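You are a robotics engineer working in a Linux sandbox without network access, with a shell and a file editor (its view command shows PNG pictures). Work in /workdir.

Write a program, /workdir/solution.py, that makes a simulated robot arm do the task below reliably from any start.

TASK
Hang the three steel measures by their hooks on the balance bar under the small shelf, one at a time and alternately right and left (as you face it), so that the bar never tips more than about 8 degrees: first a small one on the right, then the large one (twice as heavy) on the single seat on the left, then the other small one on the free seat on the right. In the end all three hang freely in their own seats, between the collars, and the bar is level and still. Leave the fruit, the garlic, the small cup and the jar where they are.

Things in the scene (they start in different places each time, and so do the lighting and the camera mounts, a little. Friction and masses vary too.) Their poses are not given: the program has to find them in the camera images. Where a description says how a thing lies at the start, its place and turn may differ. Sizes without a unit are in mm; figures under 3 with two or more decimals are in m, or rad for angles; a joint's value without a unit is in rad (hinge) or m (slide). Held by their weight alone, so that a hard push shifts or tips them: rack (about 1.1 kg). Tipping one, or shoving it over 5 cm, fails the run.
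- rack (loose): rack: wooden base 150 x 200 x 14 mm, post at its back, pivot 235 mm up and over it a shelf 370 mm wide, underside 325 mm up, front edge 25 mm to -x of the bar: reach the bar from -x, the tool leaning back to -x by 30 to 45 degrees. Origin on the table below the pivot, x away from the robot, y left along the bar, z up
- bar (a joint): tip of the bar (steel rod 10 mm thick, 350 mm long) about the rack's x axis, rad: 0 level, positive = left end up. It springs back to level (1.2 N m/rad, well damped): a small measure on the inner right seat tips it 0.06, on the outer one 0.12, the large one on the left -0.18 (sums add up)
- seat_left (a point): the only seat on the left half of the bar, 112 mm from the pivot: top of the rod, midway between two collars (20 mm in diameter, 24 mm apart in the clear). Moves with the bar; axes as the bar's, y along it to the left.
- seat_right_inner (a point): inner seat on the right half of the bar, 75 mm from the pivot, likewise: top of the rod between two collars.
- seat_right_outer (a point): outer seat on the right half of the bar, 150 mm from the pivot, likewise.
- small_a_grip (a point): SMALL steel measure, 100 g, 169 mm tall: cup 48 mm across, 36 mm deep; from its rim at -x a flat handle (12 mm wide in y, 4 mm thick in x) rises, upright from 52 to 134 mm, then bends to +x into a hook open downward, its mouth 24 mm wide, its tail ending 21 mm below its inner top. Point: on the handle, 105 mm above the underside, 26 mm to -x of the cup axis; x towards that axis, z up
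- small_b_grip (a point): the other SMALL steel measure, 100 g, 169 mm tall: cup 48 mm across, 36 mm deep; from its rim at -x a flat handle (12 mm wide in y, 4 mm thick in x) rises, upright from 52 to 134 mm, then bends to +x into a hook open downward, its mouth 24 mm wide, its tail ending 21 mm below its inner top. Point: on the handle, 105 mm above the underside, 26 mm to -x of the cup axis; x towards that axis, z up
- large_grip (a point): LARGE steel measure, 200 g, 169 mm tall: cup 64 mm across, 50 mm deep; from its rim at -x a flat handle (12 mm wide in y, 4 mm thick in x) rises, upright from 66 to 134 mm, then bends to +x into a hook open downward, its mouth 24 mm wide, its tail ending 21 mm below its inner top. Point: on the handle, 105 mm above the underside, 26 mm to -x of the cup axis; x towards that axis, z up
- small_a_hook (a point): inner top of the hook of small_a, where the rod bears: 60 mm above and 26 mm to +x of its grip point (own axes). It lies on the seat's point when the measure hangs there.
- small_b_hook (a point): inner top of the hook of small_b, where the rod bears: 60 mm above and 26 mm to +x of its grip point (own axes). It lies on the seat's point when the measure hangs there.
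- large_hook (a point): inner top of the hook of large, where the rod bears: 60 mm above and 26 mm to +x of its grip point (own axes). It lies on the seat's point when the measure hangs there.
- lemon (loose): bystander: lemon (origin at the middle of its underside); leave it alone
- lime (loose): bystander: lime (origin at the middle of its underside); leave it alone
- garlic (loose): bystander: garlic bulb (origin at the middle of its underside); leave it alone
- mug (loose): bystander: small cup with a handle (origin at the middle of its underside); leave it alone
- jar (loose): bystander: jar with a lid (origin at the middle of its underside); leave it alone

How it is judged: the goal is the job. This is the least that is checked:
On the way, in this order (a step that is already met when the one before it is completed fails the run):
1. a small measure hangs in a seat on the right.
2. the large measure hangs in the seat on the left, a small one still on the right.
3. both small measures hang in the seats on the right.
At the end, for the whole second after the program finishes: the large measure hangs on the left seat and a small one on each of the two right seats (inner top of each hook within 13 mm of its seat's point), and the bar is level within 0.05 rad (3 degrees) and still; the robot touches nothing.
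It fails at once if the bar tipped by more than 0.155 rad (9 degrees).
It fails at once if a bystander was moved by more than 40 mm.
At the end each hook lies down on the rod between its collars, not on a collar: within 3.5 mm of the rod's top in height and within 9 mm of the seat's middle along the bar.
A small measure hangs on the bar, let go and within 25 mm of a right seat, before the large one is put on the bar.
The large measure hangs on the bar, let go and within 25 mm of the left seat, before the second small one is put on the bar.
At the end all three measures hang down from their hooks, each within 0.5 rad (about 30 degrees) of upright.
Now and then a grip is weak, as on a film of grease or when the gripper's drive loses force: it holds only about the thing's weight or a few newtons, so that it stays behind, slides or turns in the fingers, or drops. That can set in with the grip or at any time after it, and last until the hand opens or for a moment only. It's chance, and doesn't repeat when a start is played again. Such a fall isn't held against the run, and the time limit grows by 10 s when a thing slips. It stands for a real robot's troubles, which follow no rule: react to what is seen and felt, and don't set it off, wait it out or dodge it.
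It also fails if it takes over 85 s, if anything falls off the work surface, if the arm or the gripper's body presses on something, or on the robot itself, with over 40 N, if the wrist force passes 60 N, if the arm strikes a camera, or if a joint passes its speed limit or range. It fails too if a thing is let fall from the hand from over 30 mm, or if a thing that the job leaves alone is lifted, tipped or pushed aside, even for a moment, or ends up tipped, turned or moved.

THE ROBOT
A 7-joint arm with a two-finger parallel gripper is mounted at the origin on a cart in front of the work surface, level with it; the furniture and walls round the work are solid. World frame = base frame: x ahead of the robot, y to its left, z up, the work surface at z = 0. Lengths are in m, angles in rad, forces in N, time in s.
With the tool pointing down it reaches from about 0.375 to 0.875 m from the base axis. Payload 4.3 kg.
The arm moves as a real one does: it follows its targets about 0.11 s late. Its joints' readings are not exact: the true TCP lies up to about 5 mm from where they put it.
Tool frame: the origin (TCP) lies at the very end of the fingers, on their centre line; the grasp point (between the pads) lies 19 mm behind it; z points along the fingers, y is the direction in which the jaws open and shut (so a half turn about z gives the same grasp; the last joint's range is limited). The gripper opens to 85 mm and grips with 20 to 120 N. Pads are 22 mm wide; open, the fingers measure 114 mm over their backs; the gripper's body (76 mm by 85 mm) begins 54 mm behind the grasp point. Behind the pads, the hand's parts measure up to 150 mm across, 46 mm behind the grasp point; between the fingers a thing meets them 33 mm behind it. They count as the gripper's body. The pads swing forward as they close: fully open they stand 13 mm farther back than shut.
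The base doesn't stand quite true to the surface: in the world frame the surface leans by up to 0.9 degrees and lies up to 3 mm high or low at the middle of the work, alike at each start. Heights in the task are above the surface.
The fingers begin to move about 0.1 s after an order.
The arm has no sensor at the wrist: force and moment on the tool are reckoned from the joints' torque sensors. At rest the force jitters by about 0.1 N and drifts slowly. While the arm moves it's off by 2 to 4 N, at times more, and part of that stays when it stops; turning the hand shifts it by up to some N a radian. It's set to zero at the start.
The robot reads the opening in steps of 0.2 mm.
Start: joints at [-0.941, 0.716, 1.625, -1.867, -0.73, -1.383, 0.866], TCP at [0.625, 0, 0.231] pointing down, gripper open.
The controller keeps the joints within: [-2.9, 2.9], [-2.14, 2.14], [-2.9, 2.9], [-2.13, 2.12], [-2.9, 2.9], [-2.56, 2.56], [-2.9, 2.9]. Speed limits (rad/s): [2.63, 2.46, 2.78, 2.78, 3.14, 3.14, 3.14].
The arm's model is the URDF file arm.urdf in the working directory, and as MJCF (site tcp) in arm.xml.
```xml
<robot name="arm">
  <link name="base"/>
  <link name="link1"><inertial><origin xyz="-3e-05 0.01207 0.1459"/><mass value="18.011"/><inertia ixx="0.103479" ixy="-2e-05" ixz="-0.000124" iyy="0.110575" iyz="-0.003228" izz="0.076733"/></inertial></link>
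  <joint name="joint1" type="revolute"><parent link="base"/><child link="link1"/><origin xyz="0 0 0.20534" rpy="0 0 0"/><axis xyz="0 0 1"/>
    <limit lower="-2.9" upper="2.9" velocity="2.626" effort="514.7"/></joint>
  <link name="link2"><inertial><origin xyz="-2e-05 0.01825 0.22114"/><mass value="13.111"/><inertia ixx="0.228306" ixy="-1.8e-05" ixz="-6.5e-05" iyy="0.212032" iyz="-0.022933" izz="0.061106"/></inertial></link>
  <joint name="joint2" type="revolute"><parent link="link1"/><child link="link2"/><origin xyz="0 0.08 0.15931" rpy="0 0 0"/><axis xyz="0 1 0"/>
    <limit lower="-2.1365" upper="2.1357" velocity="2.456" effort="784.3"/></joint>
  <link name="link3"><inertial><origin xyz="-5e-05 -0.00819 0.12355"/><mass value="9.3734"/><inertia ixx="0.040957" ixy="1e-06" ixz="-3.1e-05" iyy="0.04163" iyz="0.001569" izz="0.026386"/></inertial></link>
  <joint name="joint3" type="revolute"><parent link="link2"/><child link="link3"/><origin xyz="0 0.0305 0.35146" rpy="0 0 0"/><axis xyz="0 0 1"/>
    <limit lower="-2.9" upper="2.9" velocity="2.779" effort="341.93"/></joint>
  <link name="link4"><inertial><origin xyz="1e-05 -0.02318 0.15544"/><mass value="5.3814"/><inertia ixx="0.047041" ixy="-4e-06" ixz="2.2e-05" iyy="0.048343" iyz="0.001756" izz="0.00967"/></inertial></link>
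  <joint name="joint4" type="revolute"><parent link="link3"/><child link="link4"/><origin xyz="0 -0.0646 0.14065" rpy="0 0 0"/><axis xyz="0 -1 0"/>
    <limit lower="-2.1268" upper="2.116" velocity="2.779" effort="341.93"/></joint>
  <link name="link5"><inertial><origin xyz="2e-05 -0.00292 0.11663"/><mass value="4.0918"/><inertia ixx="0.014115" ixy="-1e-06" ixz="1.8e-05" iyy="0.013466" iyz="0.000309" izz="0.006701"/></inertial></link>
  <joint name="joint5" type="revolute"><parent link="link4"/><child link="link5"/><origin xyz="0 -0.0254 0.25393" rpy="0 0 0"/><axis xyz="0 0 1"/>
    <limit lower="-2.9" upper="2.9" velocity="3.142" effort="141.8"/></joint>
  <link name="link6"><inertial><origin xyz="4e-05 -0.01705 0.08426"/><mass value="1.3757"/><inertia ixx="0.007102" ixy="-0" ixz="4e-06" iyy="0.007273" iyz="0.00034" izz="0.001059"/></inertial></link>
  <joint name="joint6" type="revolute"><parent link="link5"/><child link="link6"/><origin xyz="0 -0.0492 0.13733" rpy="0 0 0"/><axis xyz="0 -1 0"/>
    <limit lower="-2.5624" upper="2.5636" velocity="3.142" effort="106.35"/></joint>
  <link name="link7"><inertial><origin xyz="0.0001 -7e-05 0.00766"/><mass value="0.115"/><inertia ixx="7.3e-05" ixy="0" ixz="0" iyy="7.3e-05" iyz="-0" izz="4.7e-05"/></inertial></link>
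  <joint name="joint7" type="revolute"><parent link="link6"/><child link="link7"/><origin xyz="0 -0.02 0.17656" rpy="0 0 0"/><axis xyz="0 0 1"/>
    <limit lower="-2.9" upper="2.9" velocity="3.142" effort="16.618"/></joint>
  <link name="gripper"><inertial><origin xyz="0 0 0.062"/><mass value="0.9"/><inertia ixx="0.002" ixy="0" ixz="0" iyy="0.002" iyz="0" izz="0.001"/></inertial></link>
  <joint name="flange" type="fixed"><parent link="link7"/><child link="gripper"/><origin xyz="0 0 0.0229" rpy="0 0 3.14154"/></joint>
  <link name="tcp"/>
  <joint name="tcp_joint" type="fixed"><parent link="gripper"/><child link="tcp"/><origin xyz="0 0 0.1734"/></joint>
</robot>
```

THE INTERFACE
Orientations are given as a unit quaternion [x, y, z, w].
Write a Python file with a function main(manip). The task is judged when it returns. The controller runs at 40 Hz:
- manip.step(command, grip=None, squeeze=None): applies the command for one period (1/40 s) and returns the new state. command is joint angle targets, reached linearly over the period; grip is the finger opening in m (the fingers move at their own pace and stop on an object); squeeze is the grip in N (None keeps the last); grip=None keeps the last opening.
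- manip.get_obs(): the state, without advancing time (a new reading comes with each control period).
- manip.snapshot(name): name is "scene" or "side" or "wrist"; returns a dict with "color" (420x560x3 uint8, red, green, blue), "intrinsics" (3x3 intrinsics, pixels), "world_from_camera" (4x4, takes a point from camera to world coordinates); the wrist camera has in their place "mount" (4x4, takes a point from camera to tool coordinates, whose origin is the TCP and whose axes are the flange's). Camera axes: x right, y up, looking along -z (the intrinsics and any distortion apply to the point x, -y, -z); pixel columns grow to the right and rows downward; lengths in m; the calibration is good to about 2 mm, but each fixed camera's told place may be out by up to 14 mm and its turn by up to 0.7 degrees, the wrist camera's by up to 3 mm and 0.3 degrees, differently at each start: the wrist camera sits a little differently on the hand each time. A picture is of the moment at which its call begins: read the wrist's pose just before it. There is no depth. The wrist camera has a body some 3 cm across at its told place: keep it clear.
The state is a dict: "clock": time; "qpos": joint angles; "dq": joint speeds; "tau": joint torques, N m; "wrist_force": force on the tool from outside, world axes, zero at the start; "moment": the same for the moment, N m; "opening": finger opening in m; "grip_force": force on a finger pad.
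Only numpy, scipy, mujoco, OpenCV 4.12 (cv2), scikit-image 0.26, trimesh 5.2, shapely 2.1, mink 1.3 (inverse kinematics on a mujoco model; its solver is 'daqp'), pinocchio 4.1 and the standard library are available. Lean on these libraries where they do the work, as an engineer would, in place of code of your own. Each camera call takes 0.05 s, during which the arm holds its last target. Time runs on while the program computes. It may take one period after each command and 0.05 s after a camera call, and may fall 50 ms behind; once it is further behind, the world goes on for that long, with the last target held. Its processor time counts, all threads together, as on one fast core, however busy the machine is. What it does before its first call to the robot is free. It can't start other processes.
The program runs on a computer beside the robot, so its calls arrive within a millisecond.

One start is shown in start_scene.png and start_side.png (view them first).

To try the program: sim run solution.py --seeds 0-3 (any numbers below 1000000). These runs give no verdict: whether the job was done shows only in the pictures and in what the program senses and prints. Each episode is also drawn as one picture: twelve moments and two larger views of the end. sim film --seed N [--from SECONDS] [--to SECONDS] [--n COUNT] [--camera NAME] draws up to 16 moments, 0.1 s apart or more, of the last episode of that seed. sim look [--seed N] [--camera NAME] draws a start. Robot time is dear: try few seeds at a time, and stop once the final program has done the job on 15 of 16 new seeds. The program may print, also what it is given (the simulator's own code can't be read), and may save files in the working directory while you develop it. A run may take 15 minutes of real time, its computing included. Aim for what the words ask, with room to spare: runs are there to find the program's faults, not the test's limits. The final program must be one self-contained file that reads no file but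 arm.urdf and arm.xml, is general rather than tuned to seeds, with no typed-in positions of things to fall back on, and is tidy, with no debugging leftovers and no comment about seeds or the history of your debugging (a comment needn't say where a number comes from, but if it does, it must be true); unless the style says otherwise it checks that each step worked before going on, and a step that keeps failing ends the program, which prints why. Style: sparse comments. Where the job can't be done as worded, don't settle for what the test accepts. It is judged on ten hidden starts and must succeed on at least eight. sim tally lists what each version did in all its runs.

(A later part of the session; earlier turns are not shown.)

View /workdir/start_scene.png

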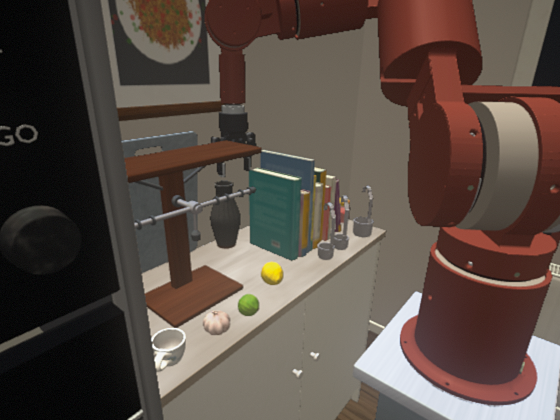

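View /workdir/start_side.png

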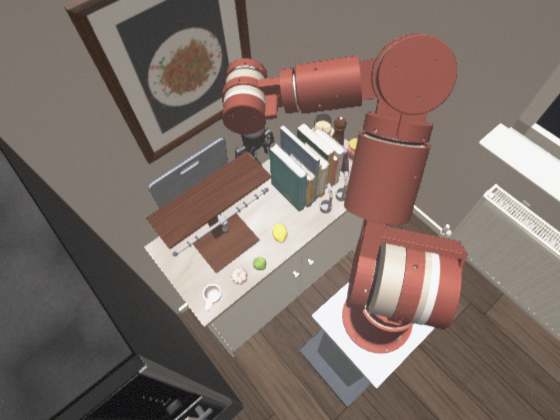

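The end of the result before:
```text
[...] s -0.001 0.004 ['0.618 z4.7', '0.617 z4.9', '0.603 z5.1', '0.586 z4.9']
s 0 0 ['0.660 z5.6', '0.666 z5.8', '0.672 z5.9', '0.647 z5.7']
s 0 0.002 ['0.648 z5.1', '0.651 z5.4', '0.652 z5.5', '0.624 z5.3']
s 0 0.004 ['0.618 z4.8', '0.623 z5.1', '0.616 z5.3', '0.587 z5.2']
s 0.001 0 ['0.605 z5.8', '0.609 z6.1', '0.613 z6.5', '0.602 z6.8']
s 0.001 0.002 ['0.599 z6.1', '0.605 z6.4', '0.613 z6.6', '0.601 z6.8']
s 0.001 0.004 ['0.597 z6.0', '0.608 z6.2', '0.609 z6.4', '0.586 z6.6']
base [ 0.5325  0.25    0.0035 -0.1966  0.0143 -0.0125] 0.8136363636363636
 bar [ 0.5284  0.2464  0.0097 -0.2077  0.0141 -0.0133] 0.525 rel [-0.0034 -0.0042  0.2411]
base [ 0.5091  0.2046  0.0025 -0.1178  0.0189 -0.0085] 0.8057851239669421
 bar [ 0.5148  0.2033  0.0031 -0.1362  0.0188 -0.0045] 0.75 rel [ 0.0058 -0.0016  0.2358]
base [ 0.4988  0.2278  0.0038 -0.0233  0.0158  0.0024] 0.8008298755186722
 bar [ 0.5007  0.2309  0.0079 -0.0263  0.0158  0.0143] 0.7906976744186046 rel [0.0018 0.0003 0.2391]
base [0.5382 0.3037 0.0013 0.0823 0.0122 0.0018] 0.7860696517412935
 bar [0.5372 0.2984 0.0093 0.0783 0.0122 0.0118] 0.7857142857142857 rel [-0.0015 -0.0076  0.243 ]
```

```bash
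cd /workdir; cat > dev/t9.py <<'E'
if __name__=='__main__':
  P=Planner()
  for i in range(4):
    o=pickle.load(open(f'dev/sv_{i}.pkl','rb'));V=[View(v['wrist'],v['T']) for v in o];things=[]
    for m,n in((Measure('l',.032,.05,2),1),(Measure('s',.024,.036,1),2)):
        things+=[(m.outline,T) for T,s in find_standing(V[:3],m,n)[:n]]
    R=find_rack(V[3]);Rb,s=fit(V[1:],lambda e:rack_outline(e,0)[:76],R,(.02,.02,.01,.02,.02,.05),(10,8,6,4,2,2))
    things+=[(lambda e:rack_outline(e,0)[:76],Rb),(lambda e:rack_outline(e,0)[76:],Rb)]
    xy0=np.array([desc(T)[[0,1,3]] for _,T in things[:4]])
    # mount6 joints7 table3 xyyaw12 bardx k1 baredge
    sig=np.r_[[.002]*3,[.003]*3,[.003]*7,.01,.02,.02,[.1]*12,.02,.05,.02]
    def unpack(p):
        cams=[P.fk(v['q']+p[6:13])@v['wrist']['mount']@np.diag([1.,-1,-1,1])@twist(p[:6]) for v in o]
        tab=pose((.5,0,p[13]),0,p[14],p[15])@pose((-.5,0,0));xy=xy0+p[16:28].reshape(4,3)
        Ts=[tab@pose((a,b,0),c) for a,b,c in xy];Ts.append(Ts[3]@pose((p[28],0,.235),roll=p[30])@pose((0,0,-.235)))
        for v,c in zip(V,cams):v.camera=c;v.eye=c[:3,3];v.k1=p[29]
        return Ts
    def project(self,points):
        c=(points-self.eye)@self.camera[:3,:3];n=c[...,:2]/np.maximum(c[...,2:],1e-3)
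        return n*(1+getattr(self,'k1',0)*np.minimum((n**2).sum(-1,keepdims=True),1))*self.K[0,0]+self.K[:2,2]
    View.project=project
    p=np.zeros(31);p[13]=.004
    for reach in(6,6,5,4,3,3,2,2):
        Ts=unpack(p);Ms=[(v,k,v.match(f(apply(np.linalg.inv(Ts[k]),v.eye)),Ts[k],reach+2*(k>2 and reach>3))) for v in V for k,(f,_) in enumerate(things)]
        def res(p):
            Ts=unpack(p);e=np.concatenate([np.sum((v.project(apply(Ts[k],m[0][:,:3]))-m[1])*m[2],1) for v,k,m in Ms]);c=.25*reach
            return np.r_[np.sign(e)*c*np.sqrt(np.log1p((e/c)**2)),p/sig]
        p=least_squares(res,p,x_scale=sig,max_nfev=8).x
    print('mount',p[:6],'\n joints',p[6:13],'\n table',p[13:16],'bardx,k1,tilt',p[28:],[round(sum(np.sum(abs(m[3])<1) for v,kk,m in Ms if kk==k)/sum(m[4] for v,kk,m in Ms if kk==k),2) for k in range(5)])
    Ts=unpack(p);items=[(f,T) for (f,_),T in zip(things,Ts)]
    if i==2:cv2.imwrite('dev/t.png',np.vstack([overlay(V[1],items)[200:900],overlay(V[3],items)[300:]]))
E
cat dev/motion.py dev/vision.py dev/dbg.py dev/t9.py > dev/x.py; python dev/x.py
```

View /workdir/dev/t.png

```text
mount [-0.0019  0.0008  0.0045  0.0006 -0.0005  0.0036] 
 joints [-0.      0.003   0.006   0.0067  0.0011 -0.0008  0.0034] 
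 table [-0.0006  0.0018 -0.006 ] bardx,k1,tilt [ 0.0005 -0.0071  0.012 ] [np.float64(0.71), np.float64(0.69), np.float64(0.74), np.float64(0.9), np.float64(0.23)]
mount [ 0.0006 -0.0001  0.0011  0.0014 -0.0039  0.0024] 
 joints [-0.      0.0025  0.0037  0.0051  0.0017 -0.0012  0.0035] 
 table [-0.0003  0.0022 -0.0073] bardx,k1,tilt [0.0071 0.0014 0.065 ] [np.float64(0.7), np.float64(0.7), np.float64(0.71), np.float64(0.79), np.float64(0.38)]
mount [ 0.0002  0.0019  0.0035  0.0018 -0.0007  0.0017] 
 joints [ 0.      0.0043  0.0053  0.006   0.0028 -0.0008  0.0019] 
 table [ 0.0014  0.0003 -0.0046] bardx,k1,tilt [ 0.0004 -0.009   0.019 ] [np.float64(0.71), np.float64(0.72), np.float64(0.69), np.float64(0.85), np.float64(0.45)]
mount [ 0.0006  0.0013  0.0008  0.0001 -0.0051  0.0031] 
 joints [-0.      0.0035  0.0006  0.0031  0.0013 -0.0007  0.0045] 
 table [ 0.004  -0.0079 -0.0094] bardx,k1,tilt [ 0.0087 -0.0012 -0.0146] [np.float64(0.71), np.float64(0.73), np.float64(0.63), np.float64(0.72), np.float64(0.19)]
```

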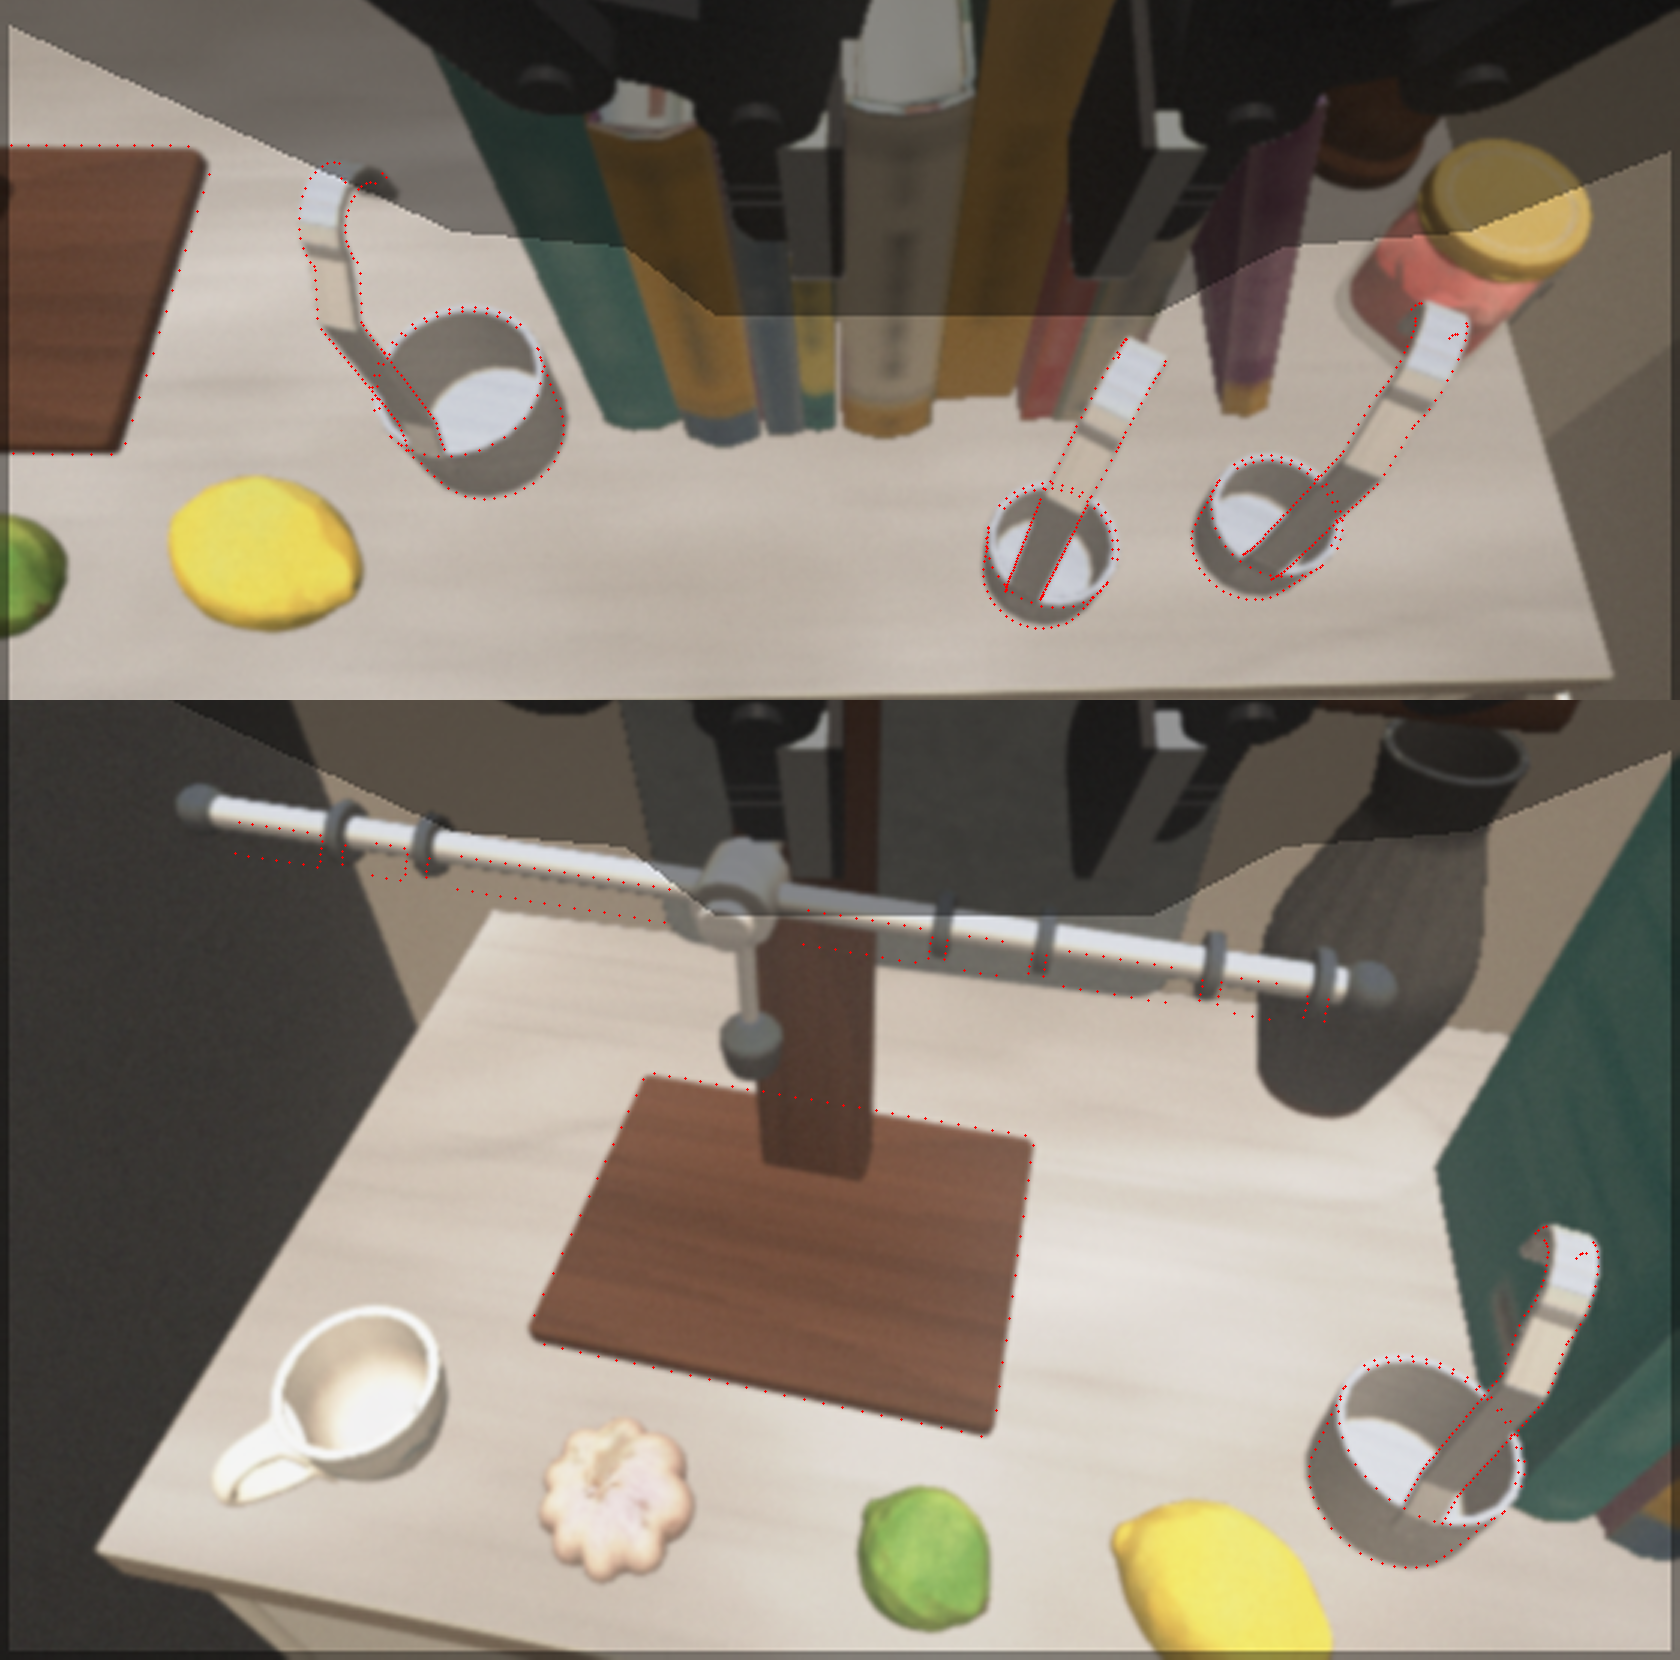

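```bash
cd /workdir; sed -i 's/p\[13\]=.004/p[13]=.001;p[28]=.013;p[7:10]=.004/' dev/t9.py; cat dev/motion.py dev/vision.py dev/dbg.py dev/t9.py > dev/x.py; python dev/x.py
```

View /workdir/dev/t.png

```text
mount [-0.0019  0.0005  0.0042  0.0004 -0.0005  0.0039] 
 joints [-0.      0.0026  0.0055  0.0063  0.0009 -0.0004  0.0036] 
 table [-0.0004  0.001  -0.0068] bardx,k1,tilt [ 0.0155 -0.0067  0.0063] [np.float64(0.73), np.float64(0.69), np.float64(0.74), np.float64(0.9), np.float64(0.48)]
mount [ 0.0006 -0.0006  0.0007  0.001  -0.004   0.0024] 
 joints [-0.      0.0018  0.0027  0.0045  0.0016 -0.0009  0.0035] 
 table [ 0.0001  0.0005 -0.0088] bardx,k1,tilt [0.0123 0.0012 0.0188] [np.float64(0.7), np.float64(0.71), np.float64(0.72), np.float64(0.79), np.float64(0.6)]
mount [0.     0.0011 0.0033 0.0016 0.0001 0.0018] 
 joints [-0.      0.0032  0.0043  0.005   0.0022 -0.0008  0.0018] 
 table [ 0.0021 -0.0011 -0.0045] bardx,k1,tilt [ 0.0155 -0.0085  0.0196] [np.float64(0.71), np.float64(0.71), np.float64(0.7), np.float64(0.8), np.float64(0.54)]
mount [ 0.0004  0.0007  0.0006  0.0002 -0.0042  0.0029] 
 joints [-0.      0.0025 -0.0004  0.0019  0.0009 -0.0005  0.0041] 
 table [ 0.0046 -0.0092 -0.0092] bardx,k1,tilt [ 0.0099 -0.001   0.0416] [np.float64(0.7), np.float64(0.73), np.float64(0.63), np.float64(0.71), np.float64(0.73)]
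```

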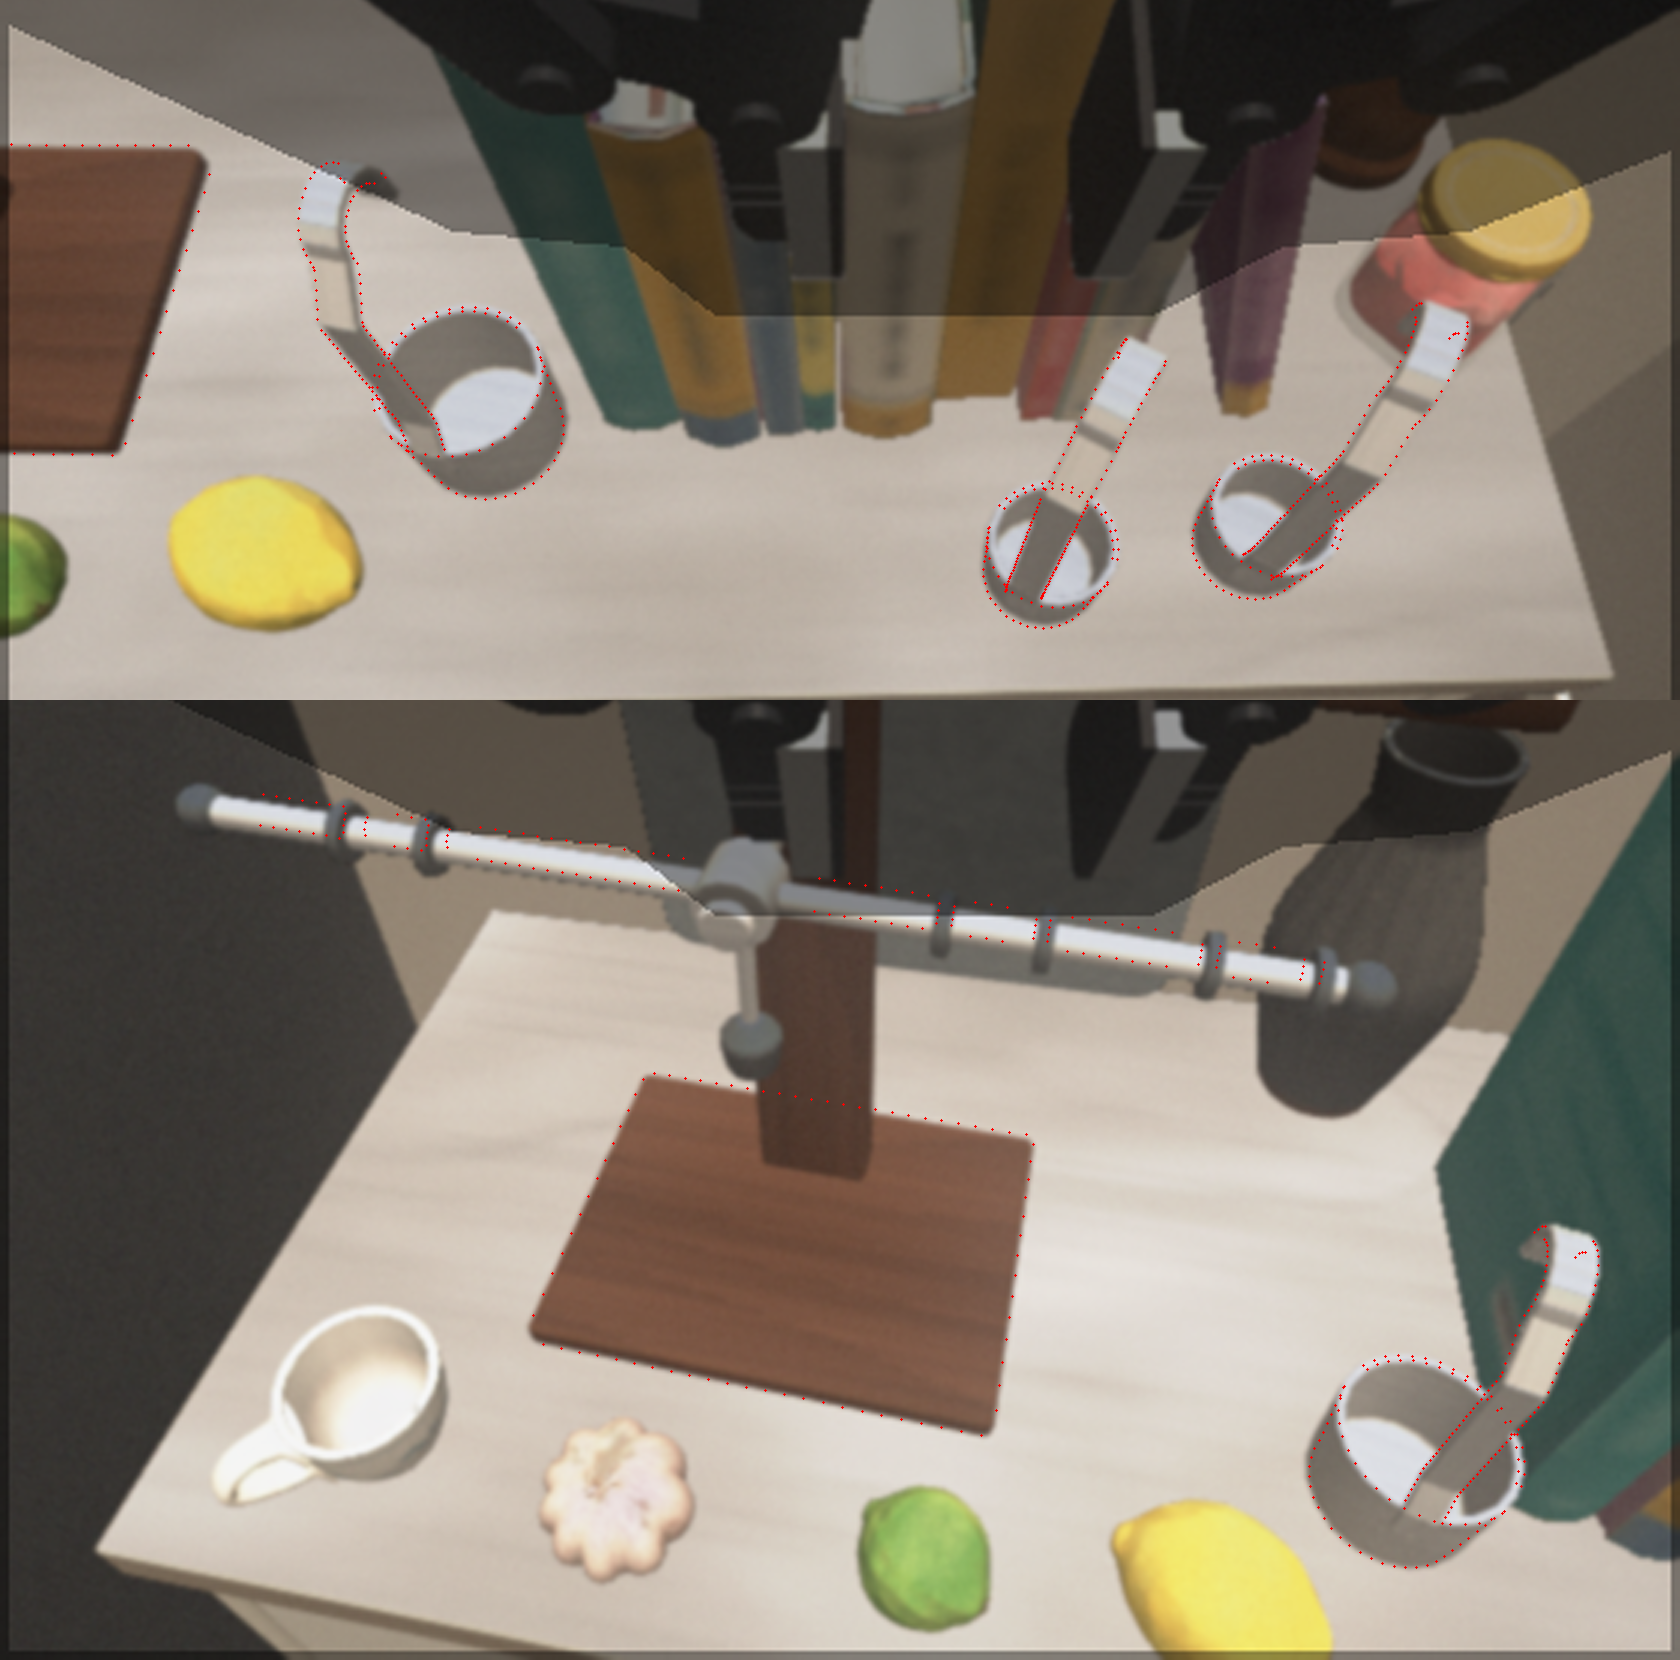

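```bash
cd /workdir; cat > dev/t10.py <<'E'
if __name__=='__main__':
  o=pickle.load(open(f'dev/sv_2.pkl','rb'));V=[View(v['wrist'],v['T']) for v in o]
  def ray(k,u,v):
    w=V[k];r=w.camera[:3,:3]@np.r_[(np.array([559-u,419-v])-w.K[:2,2])/w.K[0,0],1];return w.eye,r/np.linalg.norm(r)
  def pl(k,u,v,z=.005):c,r=ray(k,u,v);return c+r*(z-c[2])/r[2]
  print('green foot',pl(2,331,215),pl(2,357,217),'spines',pl(1,240,214),pl(1,293,212),pl(1,346,206),pl(1,412,205),pl(1,270,209))
  print('edge',pl(1,100,312),pl(1,536,292))
  def tri(*a):
    A=np.zeros((3,3));B=np.zeros(3)
    for x in a:c,r=ray(*x);P=np.eye(3)-np.outer(r,r);A+=P;B+=P@c
    return np.linalg.solve(A,B)
  print('cream top',tri((1,302,104),(0,108,115)),'yellow top',tri((1,345,50),(0,160,62)))
  # books front plane x=.47 intersections
  ims=[]
  for k in(0,1,2,3):
    B=np.array([[.47,-.075,0],[.47,-.075,.245],[.66,-.075,.245],[.47,-.075,.245],[.47,-.12,.245],[.47,-.12,.285],[.47,-.25,.285],[.47,-.25,.245],[.47,-.33,.245],[.47,-.33,0],[.47,-.075,0]])
    im=np.uint8(V[k].image[...,::-1]).copy();cv2.polylines(im,[np.int32(V[k].project(B))],False,(0,255,0));ims.append(im[::-1,::-1])
  for n in('scene','side'):
    s=dict(o[1 if n=='side' else 3][n]);s['mount']=s['world_from_camera'];w=View(s,np.eye(4));im=np.uint8(w.image[...,::-1]).copy();cv2.polylines(im,[np.int32(w.project(B))],False,(0,255,0));ims.append(cv2.resize(im[100:310,180:460],None,fx=2,fy=2))
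  cv2.imwrite('dev/t.png',np.vstack([np.hstack(ims[:3]),np.hstack(ims[3:])]))
E
cat dev/motion.py dev/vision.py dev/dbg.py dev/t10.py > dev/x.py; python dev/x.py
```

View /workdir/dev/t.png

```text
green foot [ 0.4791 -0.0723  0.005 ] [ 0.4762 -0.1046  0.005 ] spines [ 0.4686 -0.119   0.005 ] [ 0.4707 -0.1854  0.005 ] [ 0.4784 -0.2526  0.005 ] [ 0.479  -0.3362  0.005 ] [ 0.4752 -0.1565  0.005 ]
edge [0.3498 0.0326 0.005 ] [ 0.3675 -0.4604  0.005 ]
cream top [ 0.4601 -0.1867  0.2171] yellow top [ 0.5063 -0.2212  0.225 ]
```

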